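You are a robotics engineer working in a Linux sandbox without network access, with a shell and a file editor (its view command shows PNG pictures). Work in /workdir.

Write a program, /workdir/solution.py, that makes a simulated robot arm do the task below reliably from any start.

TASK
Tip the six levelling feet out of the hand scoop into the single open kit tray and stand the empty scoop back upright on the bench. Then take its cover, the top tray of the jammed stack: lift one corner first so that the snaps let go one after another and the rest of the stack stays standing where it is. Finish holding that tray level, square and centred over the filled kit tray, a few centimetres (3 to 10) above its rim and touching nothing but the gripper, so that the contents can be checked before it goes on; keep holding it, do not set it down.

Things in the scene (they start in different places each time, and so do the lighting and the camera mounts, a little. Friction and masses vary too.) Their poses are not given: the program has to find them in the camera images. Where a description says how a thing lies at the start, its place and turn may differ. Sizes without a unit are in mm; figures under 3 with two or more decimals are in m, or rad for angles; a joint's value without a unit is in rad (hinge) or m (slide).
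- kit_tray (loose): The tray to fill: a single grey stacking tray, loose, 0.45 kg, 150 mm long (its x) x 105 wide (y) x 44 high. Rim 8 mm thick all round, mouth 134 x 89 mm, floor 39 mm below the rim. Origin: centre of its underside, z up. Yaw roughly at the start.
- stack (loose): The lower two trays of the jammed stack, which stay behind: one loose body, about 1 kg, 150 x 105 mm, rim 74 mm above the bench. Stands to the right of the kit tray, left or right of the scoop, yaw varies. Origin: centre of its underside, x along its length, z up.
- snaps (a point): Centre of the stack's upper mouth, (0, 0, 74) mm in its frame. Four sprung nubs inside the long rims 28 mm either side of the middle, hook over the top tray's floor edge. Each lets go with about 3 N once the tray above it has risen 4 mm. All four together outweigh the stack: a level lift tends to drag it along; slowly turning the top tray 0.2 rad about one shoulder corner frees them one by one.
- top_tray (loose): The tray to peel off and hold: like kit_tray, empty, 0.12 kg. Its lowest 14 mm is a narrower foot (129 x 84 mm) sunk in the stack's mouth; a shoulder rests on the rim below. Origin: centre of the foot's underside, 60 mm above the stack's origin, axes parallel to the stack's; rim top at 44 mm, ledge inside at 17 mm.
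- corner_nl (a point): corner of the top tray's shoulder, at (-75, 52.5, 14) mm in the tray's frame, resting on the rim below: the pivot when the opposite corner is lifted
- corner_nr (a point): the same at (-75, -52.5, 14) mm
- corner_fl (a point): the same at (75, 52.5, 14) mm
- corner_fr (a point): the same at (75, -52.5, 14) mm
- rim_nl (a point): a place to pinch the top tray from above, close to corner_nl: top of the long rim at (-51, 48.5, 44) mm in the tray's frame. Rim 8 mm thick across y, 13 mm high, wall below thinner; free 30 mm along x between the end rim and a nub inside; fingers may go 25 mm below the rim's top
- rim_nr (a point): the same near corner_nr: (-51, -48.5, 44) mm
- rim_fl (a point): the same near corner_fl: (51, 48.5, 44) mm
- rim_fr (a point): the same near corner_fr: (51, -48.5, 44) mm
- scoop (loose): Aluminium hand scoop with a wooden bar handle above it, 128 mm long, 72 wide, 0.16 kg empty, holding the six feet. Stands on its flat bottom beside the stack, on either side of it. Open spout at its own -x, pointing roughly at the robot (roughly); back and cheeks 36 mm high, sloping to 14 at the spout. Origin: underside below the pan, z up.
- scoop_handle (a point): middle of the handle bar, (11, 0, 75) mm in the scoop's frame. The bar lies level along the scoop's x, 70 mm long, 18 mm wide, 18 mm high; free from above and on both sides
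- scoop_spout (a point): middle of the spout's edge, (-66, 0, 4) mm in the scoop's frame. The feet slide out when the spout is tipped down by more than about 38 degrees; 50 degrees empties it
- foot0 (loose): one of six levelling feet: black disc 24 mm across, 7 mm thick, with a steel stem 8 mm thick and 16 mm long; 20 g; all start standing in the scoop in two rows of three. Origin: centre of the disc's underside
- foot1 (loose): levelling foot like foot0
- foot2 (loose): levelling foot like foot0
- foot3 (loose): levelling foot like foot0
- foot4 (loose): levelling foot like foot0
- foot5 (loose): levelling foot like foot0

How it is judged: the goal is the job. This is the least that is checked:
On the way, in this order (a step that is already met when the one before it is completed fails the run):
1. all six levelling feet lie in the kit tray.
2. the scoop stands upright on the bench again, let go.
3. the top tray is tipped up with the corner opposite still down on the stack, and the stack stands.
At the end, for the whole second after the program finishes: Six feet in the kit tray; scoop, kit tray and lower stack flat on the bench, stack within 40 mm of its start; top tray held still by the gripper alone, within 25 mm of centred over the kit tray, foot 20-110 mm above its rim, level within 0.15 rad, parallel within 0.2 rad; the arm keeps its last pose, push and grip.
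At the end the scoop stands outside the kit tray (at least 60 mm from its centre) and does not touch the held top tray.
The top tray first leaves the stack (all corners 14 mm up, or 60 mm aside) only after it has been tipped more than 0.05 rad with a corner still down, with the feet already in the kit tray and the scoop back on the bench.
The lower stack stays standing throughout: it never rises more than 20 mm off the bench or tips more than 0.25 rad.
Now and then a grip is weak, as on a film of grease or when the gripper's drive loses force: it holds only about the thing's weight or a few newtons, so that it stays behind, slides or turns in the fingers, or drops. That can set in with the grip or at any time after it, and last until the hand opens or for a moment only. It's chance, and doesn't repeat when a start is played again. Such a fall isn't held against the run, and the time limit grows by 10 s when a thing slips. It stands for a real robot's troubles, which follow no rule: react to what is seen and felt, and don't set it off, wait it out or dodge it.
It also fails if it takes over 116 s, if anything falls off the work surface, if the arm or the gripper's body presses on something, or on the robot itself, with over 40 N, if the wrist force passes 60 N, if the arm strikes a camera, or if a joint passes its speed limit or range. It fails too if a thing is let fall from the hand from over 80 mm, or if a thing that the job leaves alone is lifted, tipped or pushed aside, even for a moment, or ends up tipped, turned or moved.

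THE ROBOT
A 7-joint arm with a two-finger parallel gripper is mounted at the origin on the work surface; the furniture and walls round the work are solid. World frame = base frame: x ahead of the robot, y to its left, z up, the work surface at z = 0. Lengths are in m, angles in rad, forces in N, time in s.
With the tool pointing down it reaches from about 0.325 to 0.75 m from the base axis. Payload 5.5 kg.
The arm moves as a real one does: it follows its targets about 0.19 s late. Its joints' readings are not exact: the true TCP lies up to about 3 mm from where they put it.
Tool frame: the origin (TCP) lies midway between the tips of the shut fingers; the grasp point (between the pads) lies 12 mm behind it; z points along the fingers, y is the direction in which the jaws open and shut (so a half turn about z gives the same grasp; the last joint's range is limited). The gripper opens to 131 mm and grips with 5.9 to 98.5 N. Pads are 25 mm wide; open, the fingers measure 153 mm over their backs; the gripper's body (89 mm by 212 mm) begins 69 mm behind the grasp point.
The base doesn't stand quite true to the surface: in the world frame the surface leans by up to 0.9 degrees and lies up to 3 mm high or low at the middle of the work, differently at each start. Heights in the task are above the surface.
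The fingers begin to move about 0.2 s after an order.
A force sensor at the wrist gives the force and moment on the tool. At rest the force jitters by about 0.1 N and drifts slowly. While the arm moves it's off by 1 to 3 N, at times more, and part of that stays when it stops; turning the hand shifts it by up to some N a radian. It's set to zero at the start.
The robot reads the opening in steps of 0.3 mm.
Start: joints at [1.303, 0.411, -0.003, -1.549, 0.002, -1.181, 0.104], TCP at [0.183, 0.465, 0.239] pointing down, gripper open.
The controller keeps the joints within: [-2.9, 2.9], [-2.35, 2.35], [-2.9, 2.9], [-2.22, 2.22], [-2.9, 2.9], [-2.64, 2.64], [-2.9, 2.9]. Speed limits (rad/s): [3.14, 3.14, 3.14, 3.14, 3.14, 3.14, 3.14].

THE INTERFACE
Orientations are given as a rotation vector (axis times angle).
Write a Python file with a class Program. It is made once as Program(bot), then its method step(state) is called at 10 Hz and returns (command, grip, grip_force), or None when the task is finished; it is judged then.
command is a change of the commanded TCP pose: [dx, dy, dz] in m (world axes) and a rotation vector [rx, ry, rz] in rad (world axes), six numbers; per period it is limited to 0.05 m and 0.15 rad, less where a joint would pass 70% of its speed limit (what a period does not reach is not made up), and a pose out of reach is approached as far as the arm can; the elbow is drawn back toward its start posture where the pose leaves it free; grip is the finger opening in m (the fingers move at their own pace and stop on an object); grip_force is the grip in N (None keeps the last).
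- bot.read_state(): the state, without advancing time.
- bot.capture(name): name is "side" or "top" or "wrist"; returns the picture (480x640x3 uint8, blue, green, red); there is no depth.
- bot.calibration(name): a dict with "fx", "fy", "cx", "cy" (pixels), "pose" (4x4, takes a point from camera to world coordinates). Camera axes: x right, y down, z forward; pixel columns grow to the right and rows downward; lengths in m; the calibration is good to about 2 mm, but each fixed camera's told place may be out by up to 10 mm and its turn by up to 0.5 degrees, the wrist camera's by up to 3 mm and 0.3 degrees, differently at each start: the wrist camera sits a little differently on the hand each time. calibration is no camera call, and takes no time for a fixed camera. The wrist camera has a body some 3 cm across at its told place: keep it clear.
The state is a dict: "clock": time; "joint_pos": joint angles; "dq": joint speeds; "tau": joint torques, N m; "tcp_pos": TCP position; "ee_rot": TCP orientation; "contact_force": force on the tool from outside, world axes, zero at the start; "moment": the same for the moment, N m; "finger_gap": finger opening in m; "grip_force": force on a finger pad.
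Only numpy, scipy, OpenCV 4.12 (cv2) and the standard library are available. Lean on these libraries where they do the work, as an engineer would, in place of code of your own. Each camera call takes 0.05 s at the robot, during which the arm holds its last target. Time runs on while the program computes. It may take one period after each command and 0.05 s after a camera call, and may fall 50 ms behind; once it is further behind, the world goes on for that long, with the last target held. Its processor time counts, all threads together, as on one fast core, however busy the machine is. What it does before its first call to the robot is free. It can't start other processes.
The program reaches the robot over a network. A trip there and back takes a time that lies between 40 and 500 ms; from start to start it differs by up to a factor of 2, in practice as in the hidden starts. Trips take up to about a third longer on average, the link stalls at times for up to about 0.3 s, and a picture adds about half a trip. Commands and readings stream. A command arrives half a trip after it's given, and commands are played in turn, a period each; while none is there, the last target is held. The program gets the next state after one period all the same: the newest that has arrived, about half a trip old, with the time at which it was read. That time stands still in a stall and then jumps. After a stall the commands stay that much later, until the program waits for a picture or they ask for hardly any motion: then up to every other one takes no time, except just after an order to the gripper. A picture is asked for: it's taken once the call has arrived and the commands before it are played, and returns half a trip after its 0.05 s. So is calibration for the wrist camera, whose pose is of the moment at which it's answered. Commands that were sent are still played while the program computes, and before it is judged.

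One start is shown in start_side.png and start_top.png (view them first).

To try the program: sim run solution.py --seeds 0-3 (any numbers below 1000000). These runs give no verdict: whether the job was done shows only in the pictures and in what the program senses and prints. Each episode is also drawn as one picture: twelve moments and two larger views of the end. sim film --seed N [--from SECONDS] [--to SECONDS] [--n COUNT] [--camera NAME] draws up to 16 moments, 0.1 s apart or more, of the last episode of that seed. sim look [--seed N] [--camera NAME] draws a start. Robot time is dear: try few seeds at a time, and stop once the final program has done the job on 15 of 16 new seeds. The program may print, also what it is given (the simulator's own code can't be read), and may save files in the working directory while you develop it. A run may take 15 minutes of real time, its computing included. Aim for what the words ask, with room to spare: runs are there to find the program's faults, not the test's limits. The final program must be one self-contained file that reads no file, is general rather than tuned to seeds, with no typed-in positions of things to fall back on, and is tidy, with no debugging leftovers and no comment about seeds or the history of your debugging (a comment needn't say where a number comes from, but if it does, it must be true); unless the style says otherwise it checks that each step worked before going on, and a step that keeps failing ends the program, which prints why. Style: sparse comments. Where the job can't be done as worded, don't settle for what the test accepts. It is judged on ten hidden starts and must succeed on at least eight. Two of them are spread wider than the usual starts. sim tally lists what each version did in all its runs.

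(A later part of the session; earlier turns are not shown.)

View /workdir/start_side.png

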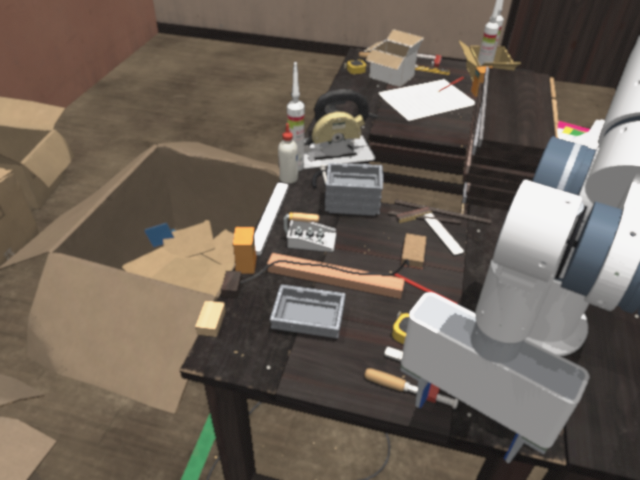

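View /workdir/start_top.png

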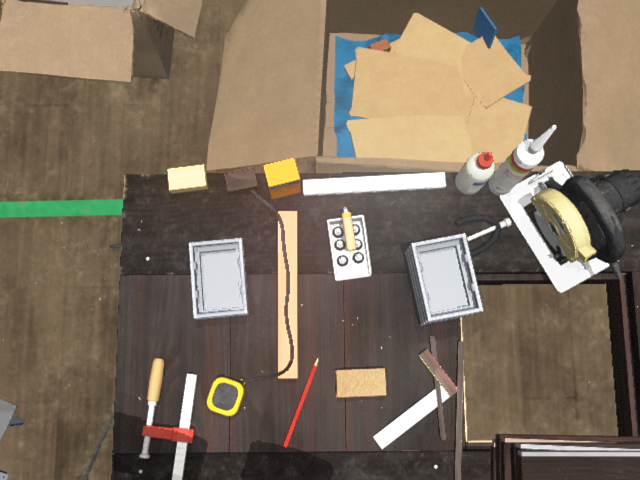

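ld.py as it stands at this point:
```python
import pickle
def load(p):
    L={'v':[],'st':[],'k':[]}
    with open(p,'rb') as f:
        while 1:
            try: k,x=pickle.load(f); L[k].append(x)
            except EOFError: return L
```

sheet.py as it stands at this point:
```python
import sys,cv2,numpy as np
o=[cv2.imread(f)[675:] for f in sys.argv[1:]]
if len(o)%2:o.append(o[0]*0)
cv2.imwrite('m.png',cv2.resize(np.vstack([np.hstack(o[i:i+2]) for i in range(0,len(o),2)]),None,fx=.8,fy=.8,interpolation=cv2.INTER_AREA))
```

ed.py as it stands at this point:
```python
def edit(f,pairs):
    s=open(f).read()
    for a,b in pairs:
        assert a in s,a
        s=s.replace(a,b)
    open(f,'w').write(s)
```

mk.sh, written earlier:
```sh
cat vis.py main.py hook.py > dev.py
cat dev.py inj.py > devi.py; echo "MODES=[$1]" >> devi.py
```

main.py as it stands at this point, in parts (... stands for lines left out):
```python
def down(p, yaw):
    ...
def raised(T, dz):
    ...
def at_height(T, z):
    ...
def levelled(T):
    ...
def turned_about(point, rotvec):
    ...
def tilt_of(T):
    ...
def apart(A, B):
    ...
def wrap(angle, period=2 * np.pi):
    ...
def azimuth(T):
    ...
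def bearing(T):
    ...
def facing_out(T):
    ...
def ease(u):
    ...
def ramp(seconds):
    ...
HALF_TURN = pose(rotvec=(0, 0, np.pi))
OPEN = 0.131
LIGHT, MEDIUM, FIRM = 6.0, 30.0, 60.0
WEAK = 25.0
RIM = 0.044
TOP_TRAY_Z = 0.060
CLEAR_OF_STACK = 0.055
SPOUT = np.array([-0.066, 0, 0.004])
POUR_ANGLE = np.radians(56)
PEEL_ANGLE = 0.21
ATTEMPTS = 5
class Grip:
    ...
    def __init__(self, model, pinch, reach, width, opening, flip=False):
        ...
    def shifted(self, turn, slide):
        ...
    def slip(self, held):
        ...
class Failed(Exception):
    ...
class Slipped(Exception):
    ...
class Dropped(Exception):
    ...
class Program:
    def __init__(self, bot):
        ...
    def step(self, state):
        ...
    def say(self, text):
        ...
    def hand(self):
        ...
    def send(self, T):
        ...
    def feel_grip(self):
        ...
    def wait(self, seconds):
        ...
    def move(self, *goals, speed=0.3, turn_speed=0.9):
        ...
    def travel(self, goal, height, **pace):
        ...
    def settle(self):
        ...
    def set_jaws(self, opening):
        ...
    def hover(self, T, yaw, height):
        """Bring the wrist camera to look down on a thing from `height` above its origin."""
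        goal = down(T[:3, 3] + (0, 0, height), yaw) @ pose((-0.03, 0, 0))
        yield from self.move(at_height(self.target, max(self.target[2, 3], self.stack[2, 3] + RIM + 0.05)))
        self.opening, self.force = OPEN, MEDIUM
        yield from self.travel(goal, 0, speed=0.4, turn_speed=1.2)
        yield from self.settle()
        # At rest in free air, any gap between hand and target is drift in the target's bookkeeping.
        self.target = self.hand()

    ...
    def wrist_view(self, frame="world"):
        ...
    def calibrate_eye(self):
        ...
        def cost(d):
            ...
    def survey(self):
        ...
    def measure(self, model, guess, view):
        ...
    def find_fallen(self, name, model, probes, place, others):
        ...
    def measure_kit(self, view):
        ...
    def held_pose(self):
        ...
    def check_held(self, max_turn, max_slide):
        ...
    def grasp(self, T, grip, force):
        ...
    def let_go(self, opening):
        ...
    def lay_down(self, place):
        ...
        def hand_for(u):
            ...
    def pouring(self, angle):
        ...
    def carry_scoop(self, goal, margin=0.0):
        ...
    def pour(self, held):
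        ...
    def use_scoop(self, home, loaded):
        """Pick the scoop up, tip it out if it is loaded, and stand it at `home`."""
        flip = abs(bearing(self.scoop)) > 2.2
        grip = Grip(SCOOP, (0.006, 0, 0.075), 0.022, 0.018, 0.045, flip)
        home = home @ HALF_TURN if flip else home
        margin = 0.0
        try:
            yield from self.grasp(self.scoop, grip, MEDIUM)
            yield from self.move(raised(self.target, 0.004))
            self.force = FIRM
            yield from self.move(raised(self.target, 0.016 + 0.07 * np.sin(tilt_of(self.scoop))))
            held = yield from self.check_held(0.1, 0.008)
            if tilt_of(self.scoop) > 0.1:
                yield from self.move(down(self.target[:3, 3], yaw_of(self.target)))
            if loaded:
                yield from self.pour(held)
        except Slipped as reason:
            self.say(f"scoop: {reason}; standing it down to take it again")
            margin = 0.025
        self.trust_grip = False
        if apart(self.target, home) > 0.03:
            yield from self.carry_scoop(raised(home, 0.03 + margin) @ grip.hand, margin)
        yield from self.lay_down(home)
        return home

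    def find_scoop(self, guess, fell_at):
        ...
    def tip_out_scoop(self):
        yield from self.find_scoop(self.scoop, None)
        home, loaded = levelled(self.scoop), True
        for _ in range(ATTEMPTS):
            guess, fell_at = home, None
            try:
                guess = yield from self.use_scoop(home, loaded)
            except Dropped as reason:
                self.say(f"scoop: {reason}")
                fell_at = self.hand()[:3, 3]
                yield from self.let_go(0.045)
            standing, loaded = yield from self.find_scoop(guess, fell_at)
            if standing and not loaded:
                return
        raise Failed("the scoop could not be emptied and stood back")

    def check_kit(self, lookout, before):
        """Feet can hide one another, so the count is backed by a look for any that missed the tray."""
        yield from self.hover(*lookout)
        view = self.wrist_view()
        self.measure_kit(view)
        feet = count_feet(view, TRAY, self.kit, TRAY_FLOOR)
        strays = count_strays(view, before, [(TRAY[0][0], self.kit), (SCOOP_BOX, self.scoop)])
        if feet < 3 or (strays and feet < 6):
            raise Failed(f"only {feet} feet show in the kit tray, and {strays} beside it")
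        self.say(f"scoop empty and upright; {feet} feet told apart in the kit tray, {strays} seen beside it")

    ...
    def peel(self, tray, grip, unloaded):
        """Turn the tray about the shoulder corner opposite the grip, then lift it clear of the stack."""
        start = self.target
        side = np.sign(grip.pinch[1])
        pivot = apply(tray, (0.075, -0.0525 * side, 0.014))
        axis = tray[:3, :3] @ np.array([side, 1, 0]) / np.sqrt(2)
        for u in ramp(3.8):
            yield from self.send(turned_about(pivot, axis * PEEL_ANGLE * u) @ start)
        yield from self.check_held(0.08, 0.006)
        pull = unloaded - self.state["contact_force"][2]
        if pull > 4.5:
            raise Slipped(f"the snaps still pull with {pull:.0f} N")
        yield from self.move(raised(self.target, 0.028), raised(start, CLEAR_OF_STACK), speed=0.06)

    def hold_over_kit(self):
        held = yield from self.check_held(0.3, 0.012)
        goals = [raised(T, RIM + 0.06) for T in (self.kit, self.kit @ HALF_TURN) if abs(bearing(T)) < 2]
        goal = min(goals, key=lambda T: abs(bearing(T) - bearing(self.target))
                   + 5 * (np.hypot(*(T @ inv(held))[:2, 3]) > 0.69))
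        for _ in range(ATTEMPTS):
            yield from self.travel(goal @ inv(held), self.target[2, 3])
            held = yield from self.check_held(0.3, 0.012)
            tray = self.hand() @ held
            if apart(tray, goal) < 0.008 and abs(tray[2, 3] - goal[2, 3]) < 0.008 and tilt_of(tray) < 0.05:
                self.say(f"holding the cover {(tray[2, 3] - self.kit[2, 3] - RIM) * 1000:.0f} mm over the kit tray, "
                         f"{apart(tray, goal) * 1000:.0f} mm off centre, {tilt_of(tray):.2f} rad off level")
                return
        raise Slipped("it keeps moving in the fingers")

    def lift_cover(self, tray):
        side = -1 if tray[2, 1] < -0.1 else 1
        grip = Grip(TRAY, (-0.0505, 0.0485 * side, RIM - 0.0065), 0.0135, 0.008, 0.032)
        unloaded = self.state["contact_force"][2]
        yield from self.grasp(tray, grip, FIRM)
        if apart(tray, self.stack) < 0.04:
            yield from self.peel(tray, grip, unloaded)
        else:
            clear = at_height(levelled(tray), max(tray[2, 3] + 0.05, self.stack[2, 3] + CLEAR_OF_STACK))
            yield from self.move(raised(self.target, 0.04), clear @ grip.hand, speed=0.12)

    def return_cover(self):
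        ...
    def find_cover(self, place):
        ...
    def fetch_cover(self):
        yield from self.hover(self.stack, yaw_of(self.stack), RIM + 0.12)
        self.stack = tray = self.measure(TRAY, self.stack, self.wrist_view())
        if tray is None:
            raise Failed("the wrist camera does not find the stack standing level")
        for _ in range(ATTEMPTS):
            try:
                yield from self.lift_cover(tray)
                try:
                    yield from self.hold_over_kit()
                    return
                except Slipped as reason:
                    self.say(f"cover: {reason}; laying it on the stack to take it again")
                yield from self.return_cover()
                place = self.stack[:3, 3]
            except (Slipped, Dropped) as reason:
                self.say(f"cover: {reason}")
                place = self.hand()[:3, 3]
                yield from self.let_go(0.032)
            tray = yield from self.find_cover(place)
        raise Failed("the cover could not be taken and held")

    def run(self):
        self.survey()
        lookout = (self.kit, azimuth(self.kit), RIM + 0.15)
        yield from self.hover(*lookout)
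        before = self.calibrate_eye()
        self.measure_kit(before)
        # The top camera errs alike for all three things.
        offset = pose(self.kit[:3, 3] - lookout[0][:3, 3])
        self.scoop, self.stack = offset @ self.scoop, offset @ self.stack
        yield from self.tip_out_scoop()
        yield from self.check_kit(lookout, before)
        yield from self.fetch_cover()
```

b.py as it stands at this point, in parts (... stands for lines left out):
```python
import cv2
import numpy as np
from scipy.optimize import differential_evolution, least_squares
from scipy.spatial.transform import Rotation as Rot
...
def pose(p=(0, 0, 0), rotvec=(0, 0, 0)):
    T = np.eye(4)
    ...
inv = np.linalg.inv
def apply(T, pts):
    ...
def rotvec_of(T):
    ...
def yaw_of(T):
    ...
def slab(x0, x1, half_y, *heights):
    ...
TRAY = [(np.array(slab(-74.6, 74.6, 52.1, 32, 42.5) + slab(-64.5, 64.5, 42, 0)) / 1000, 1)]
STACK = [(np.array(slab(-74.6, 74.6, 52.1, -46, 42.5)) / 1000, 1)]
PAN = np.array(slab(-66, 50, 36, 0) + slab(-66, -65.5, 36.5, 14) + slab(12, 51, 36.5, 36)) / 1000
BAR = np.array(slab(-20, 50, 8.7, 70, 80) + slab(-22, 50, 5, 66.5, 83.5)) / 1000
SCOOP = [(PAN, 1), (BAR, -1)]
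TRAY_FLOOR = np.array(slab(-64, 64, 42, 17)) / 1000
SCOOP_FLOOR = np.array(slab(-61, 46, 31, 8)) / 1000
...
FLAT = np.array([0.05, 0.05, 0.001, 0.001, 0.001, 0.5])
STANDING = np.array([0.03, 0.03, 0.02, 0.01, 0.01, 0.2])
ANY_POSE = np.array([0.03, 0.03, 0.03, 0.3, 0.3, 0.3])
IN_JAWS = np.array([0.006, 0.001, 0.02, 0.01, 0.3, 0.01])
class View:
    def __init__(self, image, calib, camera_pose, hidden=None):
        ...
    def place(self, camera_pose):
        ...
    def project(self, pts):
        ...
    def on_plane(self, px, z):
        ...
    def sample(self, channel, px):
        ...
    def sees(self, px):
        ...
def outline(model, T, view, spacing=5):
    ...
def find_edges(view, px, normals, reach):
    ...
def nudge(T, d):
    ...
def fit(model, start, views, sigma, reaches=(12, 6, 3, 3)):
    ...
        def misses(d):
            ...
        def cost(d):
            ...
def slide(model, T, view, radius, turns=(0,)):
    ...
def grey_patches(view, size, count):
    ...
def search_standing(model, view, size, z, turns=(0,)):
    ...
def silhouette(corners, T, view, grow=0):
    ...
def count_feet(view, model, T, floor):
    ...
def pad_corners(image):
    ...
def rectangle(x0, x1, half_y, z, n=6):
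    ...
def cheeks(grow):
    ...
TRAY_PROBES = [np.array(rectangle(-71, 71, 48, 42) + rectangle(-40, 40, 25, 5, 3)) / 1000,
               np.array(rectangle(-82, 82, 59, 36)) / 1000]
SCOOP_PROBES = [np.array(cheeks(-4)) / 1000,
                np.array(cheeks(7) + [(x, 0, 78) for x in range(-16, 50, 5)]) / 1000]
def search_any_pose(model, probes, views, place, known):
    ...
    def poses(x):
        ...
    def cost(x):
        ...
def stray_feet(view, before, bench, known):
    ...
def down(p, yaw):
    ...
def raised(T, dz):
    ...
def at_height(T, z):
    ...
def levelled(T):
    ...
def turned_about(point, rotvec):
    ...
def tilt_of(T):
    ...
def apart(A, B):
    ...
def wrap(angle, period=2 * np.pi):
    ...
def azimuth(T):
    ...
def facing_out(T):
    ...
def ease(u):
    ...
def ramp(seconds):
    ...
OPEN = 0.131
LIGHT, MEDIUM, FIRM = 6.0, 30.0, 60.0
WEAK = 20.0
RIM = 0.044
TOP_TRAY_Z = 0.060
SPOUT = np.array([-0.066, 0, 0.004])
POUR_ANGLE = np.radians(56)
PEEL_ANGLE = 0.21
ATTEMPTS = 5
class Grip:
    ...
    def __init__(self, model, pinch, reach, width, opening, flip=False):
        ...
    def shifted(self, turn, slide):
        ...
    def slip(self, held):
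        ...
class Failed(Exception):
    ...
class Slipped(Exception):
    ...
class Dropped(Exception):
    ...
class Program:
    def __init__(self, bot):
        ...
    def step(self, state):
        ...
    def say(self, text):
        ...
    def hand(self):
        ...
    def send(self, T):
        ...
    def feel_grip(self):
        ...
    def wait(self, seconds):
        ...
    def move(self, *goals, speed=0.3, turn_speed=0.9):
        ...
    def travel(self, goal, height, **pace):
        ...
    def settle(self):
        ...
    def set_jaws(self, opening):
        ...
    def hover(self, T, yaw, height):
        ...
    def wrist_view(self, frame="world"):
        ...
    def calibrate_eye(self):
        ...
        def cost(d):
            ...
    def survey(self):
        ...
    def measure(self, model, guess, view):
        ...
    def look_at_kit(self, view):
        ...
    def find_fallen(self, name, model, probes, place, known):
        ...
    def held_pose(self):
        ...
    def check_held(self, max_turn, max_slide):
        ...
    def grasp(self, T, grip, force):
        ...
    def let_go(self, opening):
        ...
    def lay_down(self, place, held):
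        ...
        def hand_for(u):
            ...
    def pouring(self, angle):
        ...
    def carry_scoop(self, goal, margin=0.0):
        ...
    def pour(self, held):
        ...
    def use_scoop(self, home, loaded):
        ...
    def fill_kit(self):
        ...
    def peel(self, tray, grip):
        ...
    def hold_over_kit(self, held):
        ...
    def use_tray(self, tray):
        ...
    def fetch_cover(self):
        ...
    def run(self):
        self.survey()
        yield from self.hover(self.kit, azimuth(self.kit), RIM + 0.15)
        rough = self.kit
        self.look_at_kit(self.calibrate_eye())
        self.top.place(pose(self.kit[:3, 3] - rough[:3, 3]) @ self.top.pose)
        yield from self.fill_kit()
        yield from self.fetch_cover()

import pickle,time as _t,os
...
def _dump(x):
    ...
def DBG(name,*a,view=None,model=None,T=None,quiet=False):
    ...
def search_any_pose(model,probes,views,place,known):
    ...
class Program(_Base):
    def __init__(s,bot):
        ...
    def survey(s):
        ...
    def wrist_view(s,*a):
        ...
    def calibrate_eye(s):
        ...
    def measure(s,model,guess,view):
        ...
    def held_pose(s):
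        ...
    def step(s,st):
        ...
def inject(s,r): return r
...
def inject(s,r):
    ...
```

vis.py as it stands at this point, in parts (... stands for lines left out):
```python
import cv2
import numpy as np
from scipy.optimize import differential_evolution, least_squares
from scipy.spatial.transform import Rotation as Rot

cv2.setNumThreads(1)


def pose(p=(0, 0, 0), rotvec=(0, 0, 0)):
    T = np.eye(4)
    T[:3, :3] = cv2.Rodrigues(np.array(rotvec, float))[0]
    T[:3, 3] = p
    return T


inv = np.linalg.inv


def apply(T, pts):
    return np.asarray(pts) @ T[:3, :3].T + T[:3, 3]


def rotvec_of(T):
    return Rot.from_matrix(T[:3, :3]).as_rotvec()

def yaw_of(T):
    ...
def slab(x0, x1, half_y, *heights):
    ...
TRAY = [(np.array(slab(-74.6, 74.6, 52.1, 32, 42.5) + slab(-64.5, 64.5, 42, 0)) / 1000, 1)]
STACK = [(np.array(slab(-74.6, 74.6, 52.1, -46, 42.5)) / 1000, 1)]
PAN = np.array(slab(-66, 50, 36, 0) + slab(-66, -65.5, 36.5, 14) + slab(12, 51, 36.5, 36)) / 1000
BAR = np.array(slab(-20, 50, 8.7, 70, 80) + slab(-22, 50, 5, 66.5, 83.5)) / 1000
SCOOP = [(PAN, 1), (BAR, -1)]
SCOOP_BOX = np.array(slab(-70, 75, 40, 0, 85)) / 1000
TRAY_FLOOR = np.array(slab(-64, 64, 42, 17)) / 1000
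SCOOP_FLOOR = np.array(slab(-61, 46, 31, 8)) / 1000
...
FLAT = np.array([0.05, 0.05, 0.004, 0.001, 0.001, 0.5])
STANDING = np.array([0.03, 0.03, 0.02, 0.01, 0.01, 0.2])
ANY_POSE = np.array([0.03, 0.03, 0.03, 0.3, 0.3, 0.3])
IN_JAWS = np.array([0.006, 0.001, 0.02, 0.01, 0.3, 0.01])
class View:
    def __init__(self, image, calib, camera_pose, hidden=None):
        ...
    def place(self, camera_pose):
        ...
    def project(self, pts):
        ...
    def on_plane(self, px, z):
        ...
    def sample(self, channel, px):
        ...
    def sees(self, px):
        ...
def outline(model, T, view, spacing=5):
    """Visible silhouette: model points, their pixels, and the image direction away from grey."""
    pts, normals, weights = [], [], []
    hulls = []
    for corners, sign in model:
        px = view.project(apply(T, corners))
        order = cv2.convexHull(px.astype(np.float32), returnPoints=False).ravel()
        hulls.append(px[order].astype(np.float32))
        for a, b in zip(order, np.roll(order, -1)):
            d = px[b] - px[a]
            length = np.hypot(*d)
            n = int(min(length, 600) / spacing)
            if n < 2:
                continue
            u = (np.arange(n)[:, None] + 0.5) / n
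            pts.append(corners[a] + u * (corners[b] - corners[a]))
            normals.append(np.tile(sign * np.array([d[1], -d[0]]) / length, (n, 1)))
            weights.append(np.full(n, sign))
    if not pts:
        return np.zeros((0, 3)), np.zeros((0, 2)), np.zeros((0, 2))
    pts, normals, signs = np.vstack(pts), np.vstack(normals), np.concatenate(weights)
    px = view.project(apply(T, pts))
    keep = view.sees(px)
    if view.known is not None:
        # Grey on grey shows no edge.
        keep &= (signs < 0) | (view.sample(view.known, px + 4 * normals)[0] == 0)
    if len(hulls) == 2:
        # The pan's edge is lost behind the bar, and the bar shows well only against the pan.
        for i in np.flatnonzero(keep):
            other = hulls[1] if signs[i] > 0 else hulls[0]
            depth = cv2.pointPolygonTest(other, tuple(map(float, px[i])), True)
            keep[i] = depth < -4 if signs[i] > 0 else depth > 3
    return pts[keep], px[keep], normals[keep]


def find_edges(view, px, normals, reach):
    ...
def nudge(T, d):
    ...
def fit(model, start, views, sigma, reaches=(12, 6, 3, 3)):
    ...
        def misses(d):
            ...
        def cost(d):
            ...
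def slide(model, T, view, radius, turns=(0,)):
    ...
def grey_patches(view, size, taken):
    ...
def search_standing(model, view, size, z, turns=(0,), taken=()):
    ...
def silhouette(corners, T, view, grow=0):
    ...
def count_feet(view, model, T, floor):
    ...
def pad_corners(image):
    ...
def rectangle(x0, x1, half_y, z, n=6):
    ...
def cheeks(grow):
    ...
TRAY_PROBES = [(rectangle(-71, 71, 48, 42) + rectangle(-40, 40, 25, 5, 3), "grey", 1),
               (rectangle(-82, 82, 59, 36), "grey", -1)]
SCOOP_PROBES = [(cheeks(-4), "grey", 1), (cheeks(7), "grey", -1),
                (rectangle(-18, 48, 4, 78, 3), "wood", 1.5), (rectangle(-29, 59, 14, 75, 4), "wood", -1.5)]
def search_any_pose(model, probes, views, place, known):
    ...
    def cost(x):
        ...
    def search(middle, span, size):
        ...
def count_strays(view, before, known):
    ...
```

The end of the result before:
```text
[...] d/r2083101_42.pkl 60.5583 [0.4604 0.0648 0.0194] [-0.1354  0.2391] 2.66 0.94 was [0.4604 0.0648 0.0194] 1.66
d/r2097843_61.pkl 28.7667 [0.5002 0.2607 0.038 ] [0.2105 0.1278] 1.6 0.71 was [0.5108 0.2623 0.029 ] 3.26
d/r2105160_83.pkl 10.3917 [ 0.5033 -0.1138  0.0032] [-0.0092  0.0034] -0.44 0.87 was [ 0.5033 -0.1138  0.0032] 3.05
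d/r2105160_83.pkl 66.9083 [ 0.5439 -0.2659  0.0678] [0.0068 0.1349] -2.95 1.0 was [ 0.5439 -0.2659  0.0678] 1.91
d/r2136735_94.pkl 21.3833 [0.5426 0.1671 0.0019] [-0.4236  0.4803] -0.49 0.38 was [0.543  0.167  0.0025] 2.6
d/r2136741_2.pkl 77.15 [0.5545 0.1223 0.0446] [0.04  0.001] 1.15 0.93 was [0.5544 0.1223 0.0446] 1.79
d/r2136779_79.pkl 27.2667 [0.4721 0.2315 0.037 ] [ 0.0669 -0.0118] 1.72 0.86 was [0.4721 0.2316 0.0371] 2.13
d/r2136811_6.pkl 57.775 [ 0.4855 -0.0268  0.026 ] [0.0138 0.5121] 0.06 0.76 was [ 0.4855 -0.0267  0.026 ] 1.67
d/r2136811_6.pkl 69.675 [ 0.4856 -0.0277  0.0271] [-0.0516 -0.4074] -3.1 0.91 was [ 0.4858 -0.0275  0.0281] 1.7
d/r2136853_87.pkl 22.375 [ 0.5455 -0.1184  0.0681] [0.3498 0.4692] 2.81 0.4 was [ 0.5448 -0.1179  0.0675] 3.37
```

```bash
cd /workdir; sed -i 's/^QUIET=True/QUIET=False/' hook.py; sh mk.sh ""; sim run dev.py --seeds 618,613,659,658,567,569 2>&1 | tee o.txt
```

```text
seed 618: ran (59.82 s, 1.11 s of it while the program computed)
  peaks (forces smoothed over 0.04 s; joint_speed as a share of its limit): {'wrist_N': 19.29, 'joint_speed': 0.38}
  printed:
    LOG d/r2334328_46.pkl
       4.7     .eye [-0.0011  0.0001  0.0008]
       4.7     .kit tray [0.4358 0.1309 0.0008] 0.0247
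       7.6     .scoop [ 0.4918 -0.121   0.001 ] -0.1776
      13.2     .held [-0.0063  0.0022] 0.7833 -2.511
      18.8     .held [-0.0091  0.0023] 0.7273 -2.5719
      25.3     .held [-0.0274  0.003 ] 0.8583 -3.4573
      32.7     .held [-0.0228  0.0025] 0.8583 -1.5204
      37.9     .scoop [ 0.492  -0.1214  0.0008] -0.1797
      40.7     .kit tray [0.4362 0.1302 0.0006] 0.0254
      40.7 s  scoop empty and upright; 6 feet told apart in the kit tray, 0 seen beside it
      43.9     .top tray [ 0.5541 -0.2475  0.057 ] 0.2274
      52.7     .held [-0.0092  0.0012] 1.0 -0.3577
      55.0     .held [-0.0033  0.0015] 0.9792 -0.7765
      58.3     .held [-0.0082  0.0012] 0.8723 -0.8134
      58.3 s  holding the cover 61 mm over the kit tray, 1 mm off centre, 0.00 rad off level
seed 613: ran (60.88 s, 1.07 s of it while the program computed)
  peaks (forces smoothed over 0.04 s; joint_speed as a share of its limit): {'wrist_N': 13.86, 'joint_speed': 0.36}
  printed:
    LOG d/r2334379_49.pkl
       5.1     .eye [ 0.0007 -0.0004 -0.0007]
       5.1     .kit tray [0.5877 0.2615 0.0007] 1.2574
       8.4     .scoop [ 0.509  -0.1407  0.0038] 0.2799
      13.9     .held [0.0045 0.0003] 0.7586 -2.4446
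      18.6     .held [0.0069 0.0004] 0.7043 -2.7234
      25.2     .held [0.0011 0.0008] 0.7652 -2.2204
      31.6     .held [0.0009 0.0003] 0.8261 -1.4349
      37.3     .scoop [ 0.5093 -0.1415  0.0033] 0.2812
      40.3     .kit tray [0.588  0.2616 0.0007] 1.2576
      40.3 s  scoop empty and upright; 6 feet told apart in the kit tray, 1 seen beside it
      44.1     .top tray [ 0.5757 -0.277   0.0613] -0.135
      53.0     .held [0.0003 0.0008] 1.0 0.7216
      55.3     .held [0.0006 0.0005] 1.0 -1.0624
      59.4     .held [-0.0178  0.0011] 0.9898 -1.0208
      59.4 s  holding the cover 60 mm over the kit tray, 1 mm off centre, 0.02 rad off level
seed 659: ran (60.41 s, 1.14 s of it while the program computed)
  peaks (forces smoothed over 0.04 s; joint_speed as a share of its limit): {'wrist_N': 12.51, 'joint_speed': 0.37}
  printed:
    LOG d/r2334274_52.pkl
       4.1     .eye [0.0001 0.0014 0.0037]
       4.1     .kit tray [0.4431 0.1627 0.0028] -0.5941
       7.4     .scoop [ 0.5353 -0.2826  0.0024] 0.2091
      12.5     .held [0.0121 0.0007] 0.7167 -2.8572
      18.9     .held [0.0204 0.0007] 0.7373 -2.6275
      25.1     .held [-0.0032  0.0015] 0.8099 -4.5899
      33.3     .held [-0.0003  0.0012] 0.8235 -1.689
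      38.1     .scoop [ 0.5343 -0.2827  0.0019] 0.1988
      41.4     .kit tray [0.443  0.1626 0.0021] -0.594
      41.4 s  scoop empty and upright; 6 feet told apart in the kit tray, 0 seen beside it
      45.4     .top tray [ 0.6157 -0.1221  0.0592] -1.5181
      53.9     .held [0.0044 0.001 ] 1.0 -0.1124
      55.8     .held [-0.0109  0.0009] 1.0 -1.2419
      59.0     .held [-0.0069  0.0011] 1.0 -1.2598
      59.0 s  holding the cover 60 mm over the kit tray, 1 mm off centre, 0.00 rad off level
seed 658: ran (64.04 s, 1.08 s of it while the program computed)
  peaks (forces smoothed over 0.04 s; joint_speed as a share of its limit): {'wrist_N': 7.37, 'joint_speed': 0.45}
  printed:
    LOG d/r2334276_54.pkl
       4.7     .eye [0.0014 0.0011 0.0019]
       4.7     .kit tray [ 0.4779  0.2476 -0.0028] 0.7652
       8.5     .scoop [ 0.4282 -0.1758  0.0009] 0.4601
      14.1     .held [0.0266 0.0015] 0.7627 -2.7087
      19.4     .held [0.0218 0.0023] 0.7373 -2.5681
      26.1     .held [0.0012 0.0012] 0.8475 -2.6
      33.0     .held [0.0105 0.0015] 0.8305 -1.1823
      38.3     .scoop [ 0.4277 -0.1761  0.0021] 0.4608
      41.5     .kit tray [ 0.4788  0.2462 -0.0025] 0.7629
      41.5 s  scoop empty and upright; 5 feet told apart in the kit tray, 0 seen beside it
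      45.8     .top tray [ 0.5969 -0.2162  0.0629] -1.3692
      54.7     .held [0.0193 0.0011] 0.7303 -0.4975
      57.1     .held [0.0015 0.0016] 0.7273 -0.8742
      62.6     .held [0.0111 0.0013] 1.0 -0.9175
      62.6 s  holding the cover 60 mm over the kit tray, 0 mm off centre, 0.01 rad off level
seed 567: ran (62.05 s, 0.86 s of it while the program computed)
  peaks (forces smoothed over 0.04 s; joint_speed as a share of its limit): {'wrist_N': 21.09, 'joint_speed': 0.4}
  printed:
    LOG d/r2345124_98.pkl
       3.7     .eye [-0.0008 -0.0004  0.0009]
       3.7     .kit tray [0.4562 0.2554 0.0062] -1.3545
       7.3     .scoop [ 0.5866 -0.2981  0.0037] 0.062
      12.5     .held [0.0033 0.0014] 0.7672 -2.4709
      18.2     .held [-0.0175  0.0013] 0.678 -2.936
      24.5     .held [-0.0019  0.0019] 0.8534 0.18
      33.1     .held [0.0022 0.0014] 0.8205 -1.4119
      38.0     .scoop [ 0.5855 -0.2978  0.0026] 0.0642
      41.6     .kit tray [0.456  0.2552 0.0051] -1.3547
      41.6 s  scoop empty and upright; 5 feet told apart in the kit tray, 0 seen beside it
      46.9     .top tray [ 0.5589 -0.1533  0.0618] -1.3824
      55.5     .held [-0.0041  0.001 ] 1.0 -0.3195
      57.4     .held [-0.02    0.0016] 1.0 -0.5971
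      60.7     .held [-0.0108  0.0013] 1.0 -0.7018
      60.7 s  holding the cover 60 mm over the kit tray, 0 mm off centre, 0.01 rad off level
seed 569: ran (57.82 s, 1.04 s of it while the program computed)
  peaks (forces smoothed over 0.04 s; joint_speed as a share of its limit): {'wrist_N': 10.88, 'joint_speed': 0.42}
  printed:
    LOG d/r2345836_6.pkl
       4.2     .eye [-0.0007  0.0008 -0.0007]
       4.2     .kit tray [0.5418 0.2127 0.0055] 1.3505
       7.6     .scoop [ 0.4901 -0.2756  0.004 ] 0.2213
      12.8     .held [-0.0004  0.0026] 0.7563 -2.9169
      18.1     .held [-0.0006  0.0025] 0.7438 -2.8553
      24.6     .held [-0.017  0.002] 0.8067 -3.246
      31.6     .held [-0.011   0.0024] 0.8235 -1.5632
      36.5     .scoop [ 0.4891 -0.2758  0.0047] 0.219
      39.7     .kit tray [0.5424 0.2118 0.0053] 1.3496
      39.7 s  scoop empty and upright; 5 feet told apart in the kit tray, 0 seen beside it
      42.5     .top tray [ 0.5866 -0.1264  0.0629] 0.1617
      50.8     .held [-0.0088  0.0004] 0.8469 -0.9193
      53.0     .held [-0.0115  0.0006] 0.8265 -1.4488
      56.4     .held [-0.0069  0.0005] 1.0 -1.2384
      56.4 s  holding the cover 60 mm over the kit tray, 1 mm off centre, 0.00 rad off level
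seed 567 drawn, picture: /workdir/pics/film_34_567.png
seed 569 drawn, picture: /workdir/pics/film_34_569.png
seed 613 drawn, picture: /workdir/pics/film_34_613.png
seed 618 drawn, picture: /workdir/pics/film_34_618.png
seed 658 drawn, picture: /workdir/pics/film_34_658.png
seed 659 drawn, picture: /workdir/pics/film_34_659.png
6 run
```

```bash
cd /workdir; cat > kits.py <<'E'
from ld import *
import cv2,numpy as np,sys,re
fs=re.findall(r'LOG (\S+)',open(sys.argv[1]).read());o=[]
for f in fs:
    L=load(f);o.append([v for v in L['v'] if v[0]=='kit tray'][-1][2][:350]); q=np.array([s[0]['joint_pos'] for s in L['st']]);print(f,q.min(0).round(2),q.max(0).round(2))
while len(o)%3:o.append(o[0]*0)
cv2.imwrite('m2.png',np.vstack([np.hstack(o[i:i+3]) for i in range(0,len(o),3)]))
E
python3 kits.py o.txt; python3 sheet.py pics/film_34_*.png
```

View /workdir/m2.png

View /workdir/m.png

```text
d/r2334328_46.pkl [-0.46  0.29 -0.35 -2.03 -0.1  -1.34 -2.35] [ 1.3   0.79  0.35 -1.29  0.64 -0.75  0.47]
d/r2334379_49.pkl [-0.5   0.41 -0.21 -1.83 -0.29 -1.36 -1.98] [ 1.3   0.89  0.53 -1.02  0.74 -0.79  0.15]
d/r2334274_52.pkl [-0.47  0.21 -0.32 -1.99 -0.14 -1.37 -2.3 ] [ 1.3   0.89  0.36 -0.98  0.62 -0.83  1.58]
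d/r2334276_54.pkl [-0.41  0.26 -0.33 -1.96 -0.18 -1.34 -2.23] [ 1.3   0.87  0.39 -1.02  0.88 -0.68  1.29]
d/r2345124_98.pkl [-0.48  0.25 -0.29 -1.92 -0.19 -1.31 -2.23] [ 1.3   0.92  0.39 -0.99  0.79 -0.85  2.08]
d/r2345836_6.pkl [-0.45  0.32 -0.25 -1.83 -0.22 -1.3  -2.13] [ 1.3   0.77  0.45 -1.19  0.85 -0.82  0.15]
```

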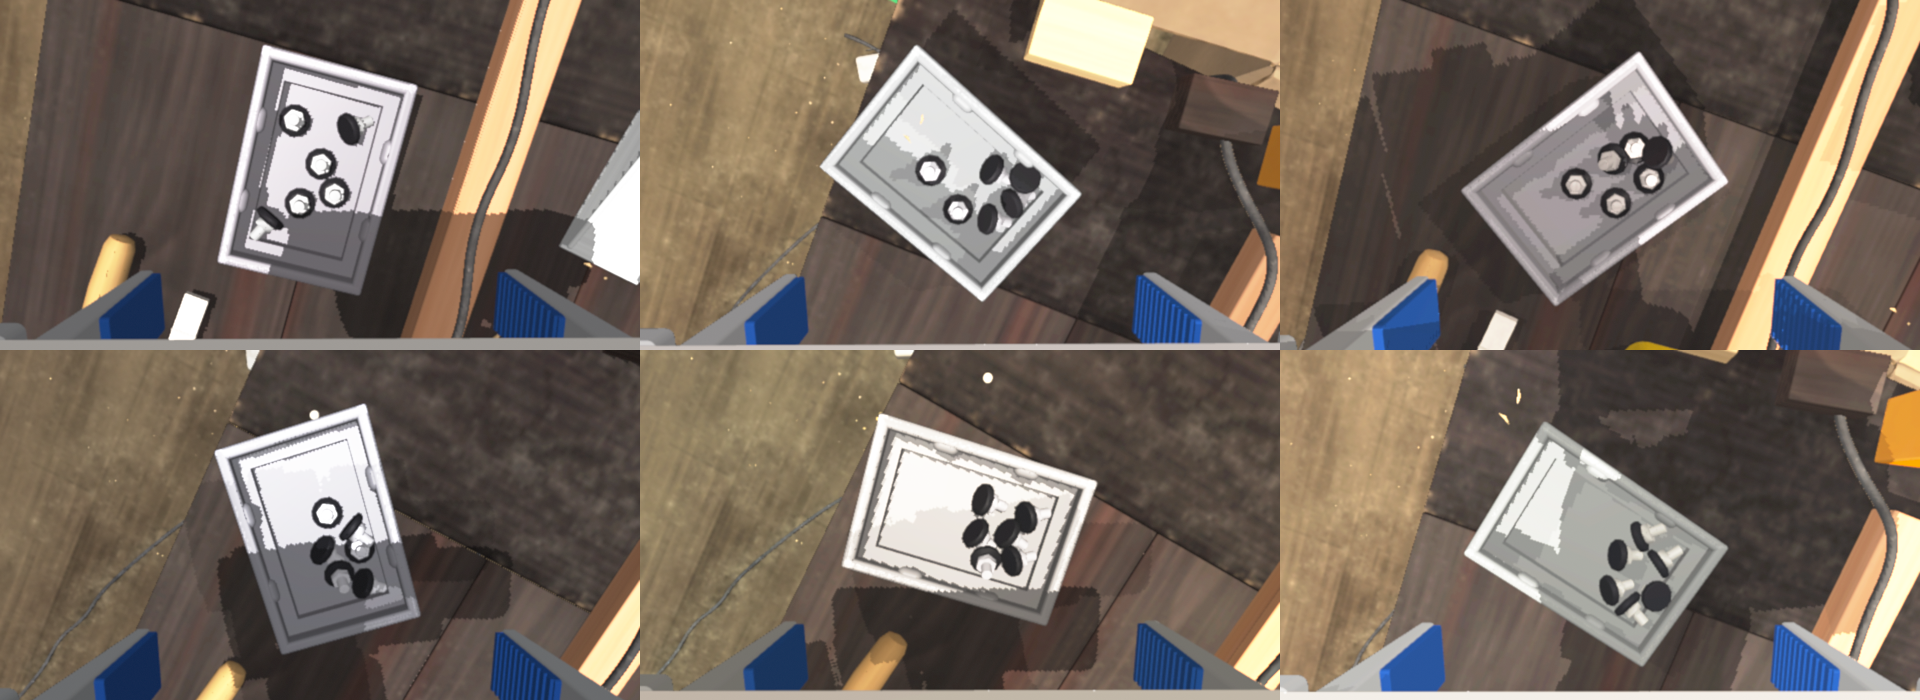

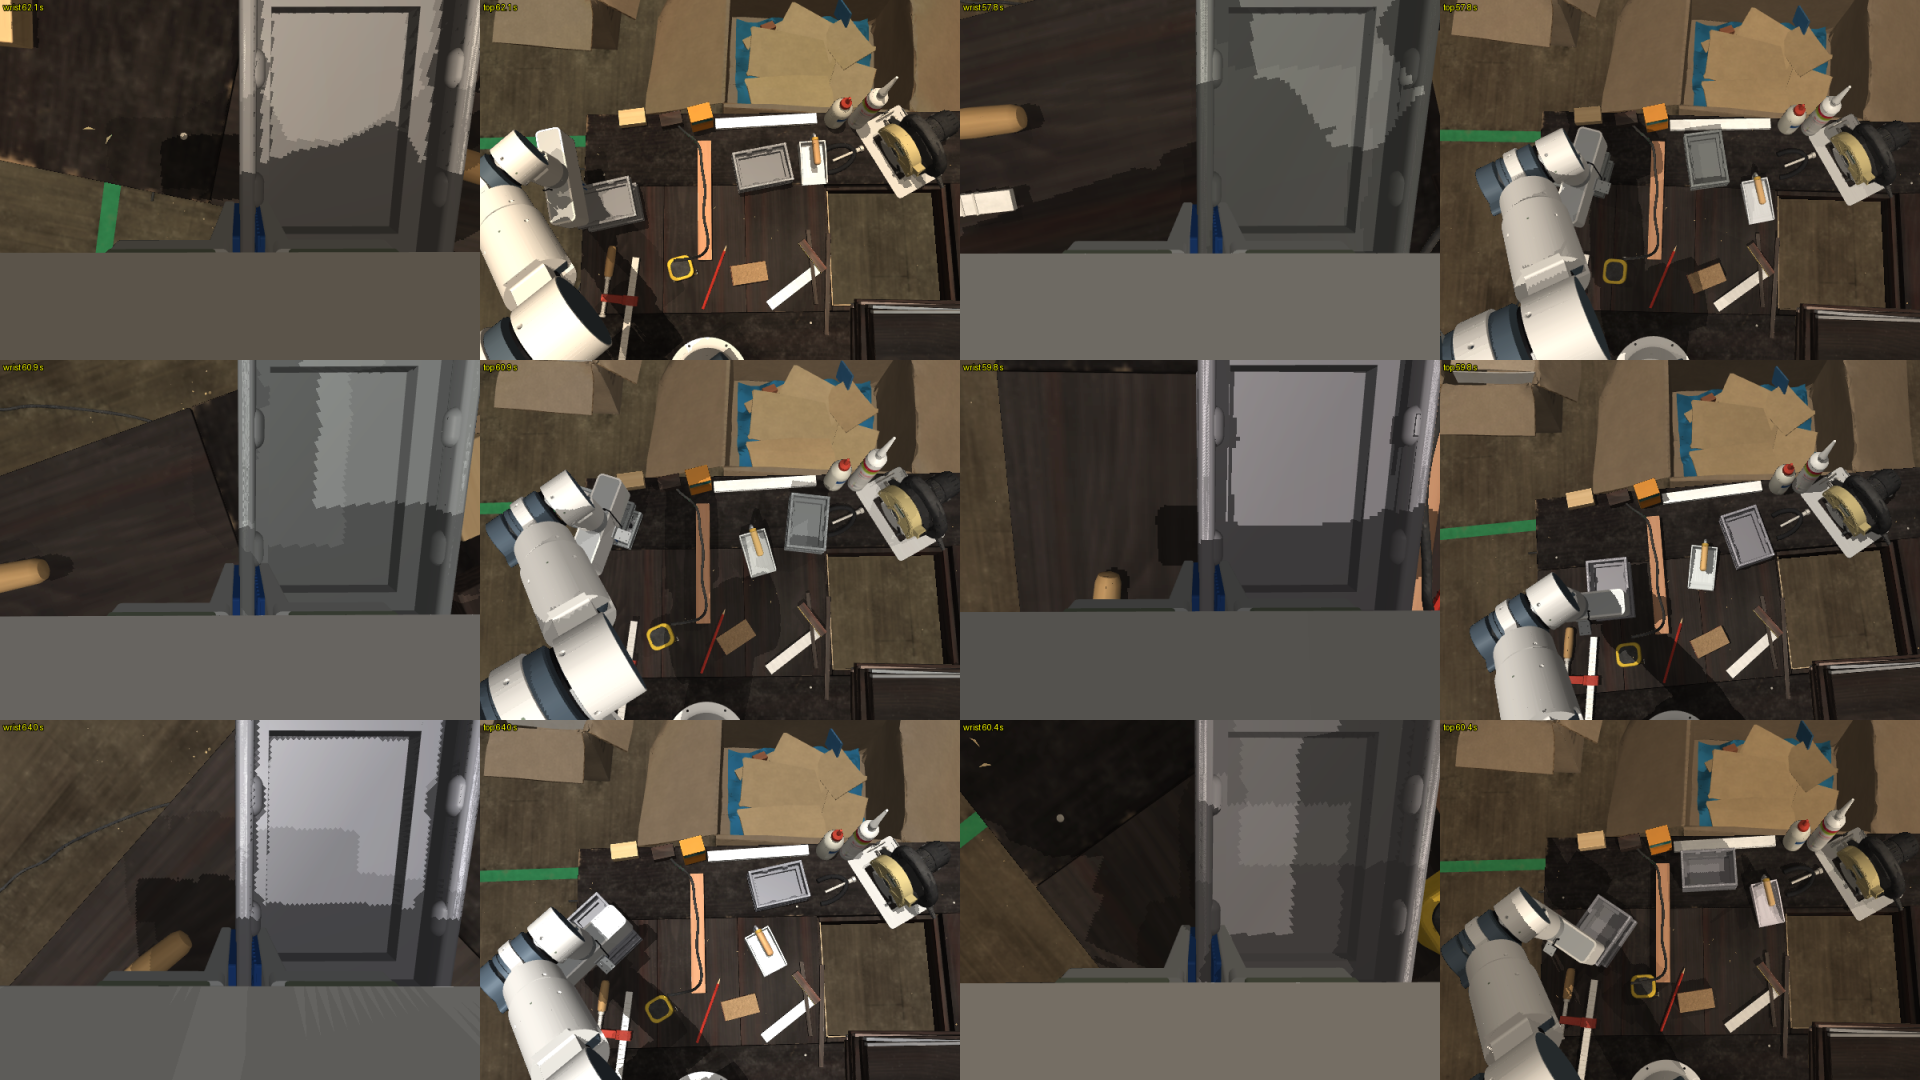

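```bash
cd /workdir; python3 - <<'E'
from ed import edit
edit('main.py',[
('''        goal = down(T[:3, 3] + (0, 0, height), yaw) @ pose((-0.03, 0, 0))
        yield from self.move(''','''        yield from self.look_from(down(T[:3, 3] + (0, 0, height), yaw) @ pose((-0.03, 0, 0)))

    def look_from(self, goal):
        yield from self.move('''),
("yield from self.hover(*lookout)\n        view","yield from self.look_from(lookout)\n        view"),
('''        lookout = (self.kit, azimuth(self.kit), RIM + 0.15)
        yield from self.hover(*lookout)
        before = self.calibrate_eye()
''','''        rough = self.kit
        yield from self.hover(rough, azimuth(rough), RIM + 0.15)
        lookout, before = self.target, self.calibrate_eye()
'''),
("lookout[0][:3, 3]","rough[:3, 3]"),
('''        try:
            yield from self.grasp(self.scoop, grip, MEDIUM)
''','''        yield from self.grasp(self.scoop, grip, MEDIUM)
        try:
'''),
('''            except Dropped as reason:
                self.say(f"scoop: {reason}")
                fell_at = self.hand()[:3, 3]
''','''            except (Slipped, Dropped) as reason:
                self.say(f"scoop: {reason}")
                fell_at = self.hand()[:3, 3] if apart(self.hand(), home) > 0.03 else None
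'''),
('''opposite the grip, then lift it clear of the stack."""''','''opposite the grip until the snaps have let go."""'''),
('''        yield from self.move(raised(self.target, 0.028), raised(start, CLEAR_OF_STACK), speed=0.06)
''',''),
('''    def hold_over_kit(self):
''','''    def hold_over_kit(self, tray):
        """Lift the cover from where it lay, level it, and correct for how it sits in the fingers."""
        clear = at_height(levelled(tray), max(tray[2, 3] + 0.045, self.stack[2, 3] + CLEAR_OF_STACK))
        yield from self.move(raised(self.target, 0.03), clear @ self.grip.hand, speed=0.07)
'''),
('''        else:
            clear = at_height(levelled(tray), max(tray[2, 3] + 0.05, self.stack[2, 3] + CLEAR_OF_STACK))
            yield from self.move(raised(self.target, 0.04), clear @ grip.hand, speed=0.12)
''',''),
("def lift_cover(","def free_cover("),("self.lift_cover(","self.free_cover("),("self.hold_over_kit()","self.hold_over_kit(tray)"),
])
edit('vis.py',[("import cv2\n",'"""Tip the feet from the scoop into the kit tray, peel the top tray off the stack, and hold it over the kit."""\nimport cv2\n'),
("    pts, normals, weights = [], [], []\n    hulls = []\n","    pts, normals, signs, hulls = [], [], [], []\n"),("weights.append(","signs.append("),("np.concatenate(weights)","np.concatenate(signs)"),
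("cv2.setNumThreads(1)\n","cv2.setNumThreads(1)\ninv = np.linalg.inv\n"),("inv = np.linalg.inv\n\n\ndef apply","def apply")])
E
sed -i 's/^QUIET=False/QUIET=True/' hook.py
cat >> inj.py <<'E'
_inj=inject
def inject(s,r):
    if MODES[0][0]=='peel':
        if s.inj is None and s.grip and s.grip.model is TRAY and tilt_of(s.target@s.grip.held)>MODES[0][2]: s.inj=s.grip; print('INJECTING')
        if s.inj:
            if s.opening>0: s.inj=False
            else: return r[0],r[1],5.9
        return r
    return _inj(s,r)
E
i=0; for m in "('peel','weak',.07)" "('pour','weak',.4)" "('scoop','drop',.55)" "('tray','weak',.8)"; do i=$((i+1)); sh mk.sh "$m"; cp devi.py i$i.py; sim run i$i.py --seeds $((30+i)) > o$i.txt 2>&1 & done; wait; cat o[1-4].txt
```

```text
seed 31: ran (96.63 s, 4.08 s of it while the program computed)
  peaks (forces smoothed over 0.04 s; joint_speed as a share of its limit): {'wrist_N': 10.29, 'joint_speed': 0.31}
  printed:
    LOG d/r2366362_36.pkl
      42.6 s  scoop empty and upright; 6 feet told apart in the kit tray, 0 seen beside it
    INJECTING
      51.4 s  cover: the grip fell to 6 N
      55.4     .top tray NONE
      60.0     .any [ 0.5486 -0.1108  0.0729] [-0.0163  0.356  -2.9667] 0.9873
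      60.0 s  found the cover at [ 0.549 -0.111  0.073], slanting by 0.24 rad
      65.8 s  cover: the grip fell to 8 N
      69.6     .top tray NONE
      74.2     .any [ 0.5483 -0.1144  0.0669] [ 0.0221  0.178  -2.9782] 0.947
      74.2 s  found the cover at [ 0.548 -0.114  0.067], slanting by 0.12 rad
      93.3     .held [0.0654 0.0025] 0.9231 -1.0553
      95.1 s  holding the cover 59 mm over the kit tray, 1 mm off centre, 0.03 rad off level
seed 31 drawn, picture: /workdir/pics/film_36_31.png
1 run
seed 32: stopped at 57.28 s: the force at the wrist passed 60 N (57.28 s, 2.42 s of it while the program computed)
  peaks (forces smoothed over 0.04 s; joint_speed as a share of its limit): {'wrist_N': 61.35, 'joint_speed': 0.58}
  printed:
    LOG d/r2366364_34.pkl
    INJECT ('pour', 'weak', 0.4)
    INJECTING 20.9833
      22.6 s  scoop: the grip fell to 6 N; standing it down to take it again
      36.1 s  scoop empty and upright; 5 feet told apart in the kit tray, 0 seen beside it
      45.3 s  cover: the grip fell to 9 N
      48.7     .top tray NONE
      52.4     .kit tray NONE
      52.4     .any [ 0.6695 -0.1039  0.0462] [ 0.4302 -0.201   3.0515] 0.8125
      52.4 s  found the cover at [ 0.67  -0.104  0.046], slanting by 0.31 rad
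seed 32 drawn, picture: /workdir/pics/film_35_32.png
1 run
seed 33: ran (81.04 s, 2.63 s of it while the program computed)
  peaks (forces smoothed over 0.04 s; joint_speed as a share of its limit): {'wrist_N': 14.28, 'joint_speed': 0.34}
  printed:
    LOG d/r2366340_42.pkl
    INJECT ('scoop', 'drop', 0.55)
    INJECTING 15.9333
      16.6 s  scoop: the grip fell to 0 N; standing it down to take it again
      17.2 s  scoop: it left the fingers
      24.7     .any [0.4376 0.0074 0.0301] [ 0.0055 -0.0123  0.1901] 0.8487
      24.7 s  found the scoop at [0.438 0.007 0.03 ], slanting by 0.01 rad
      60.6 s  scoop empty and upright; 6 feet told apart in the kit tray, 0 seen beside it
      79.6 s  holding the cover 60 mm over the kit tray, 1 mm off centre, 0.01 rad off level
seed 33 drawn, picture: /workdir/pics/film_37_33.png
1 run
seed 34: ran (83.29 s, 2.21 s of it while the program computed)
  peaks (forces smoothed over 0.04 s; joint_speed as a share of its limit): {'wrist_N': 14.03, 'joint_speed': 0.53}
  printed:
    LOG d/r2366348_48.pkl
    INJECT ('tray', 'weak', 0.8)
      40.3 s  scoop empty and upright; 5 feet told apart in the kit tray, 0 seen beside it
    INJECTING 54.5083
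      54.8 s  cover: the grip fell to 6 N; laying it on the stack to take it again
      66.9     .kit tray NONE
      66.9     .any [ 0.5276 -0.1196  0.0625] [-0.1535  0.0159 -0.1098] 0.9342
      66.9 s  found the cover at [ 0.528 -0.12   0.062], slanting by 0.15 rad
      81.9 s  holding the cover 61 mm over the kit tray, 1 mm off centre, 0.01 rad off level
seed 34 drawn, picture: /workdir/pics/film_38_34.png
1 run
```

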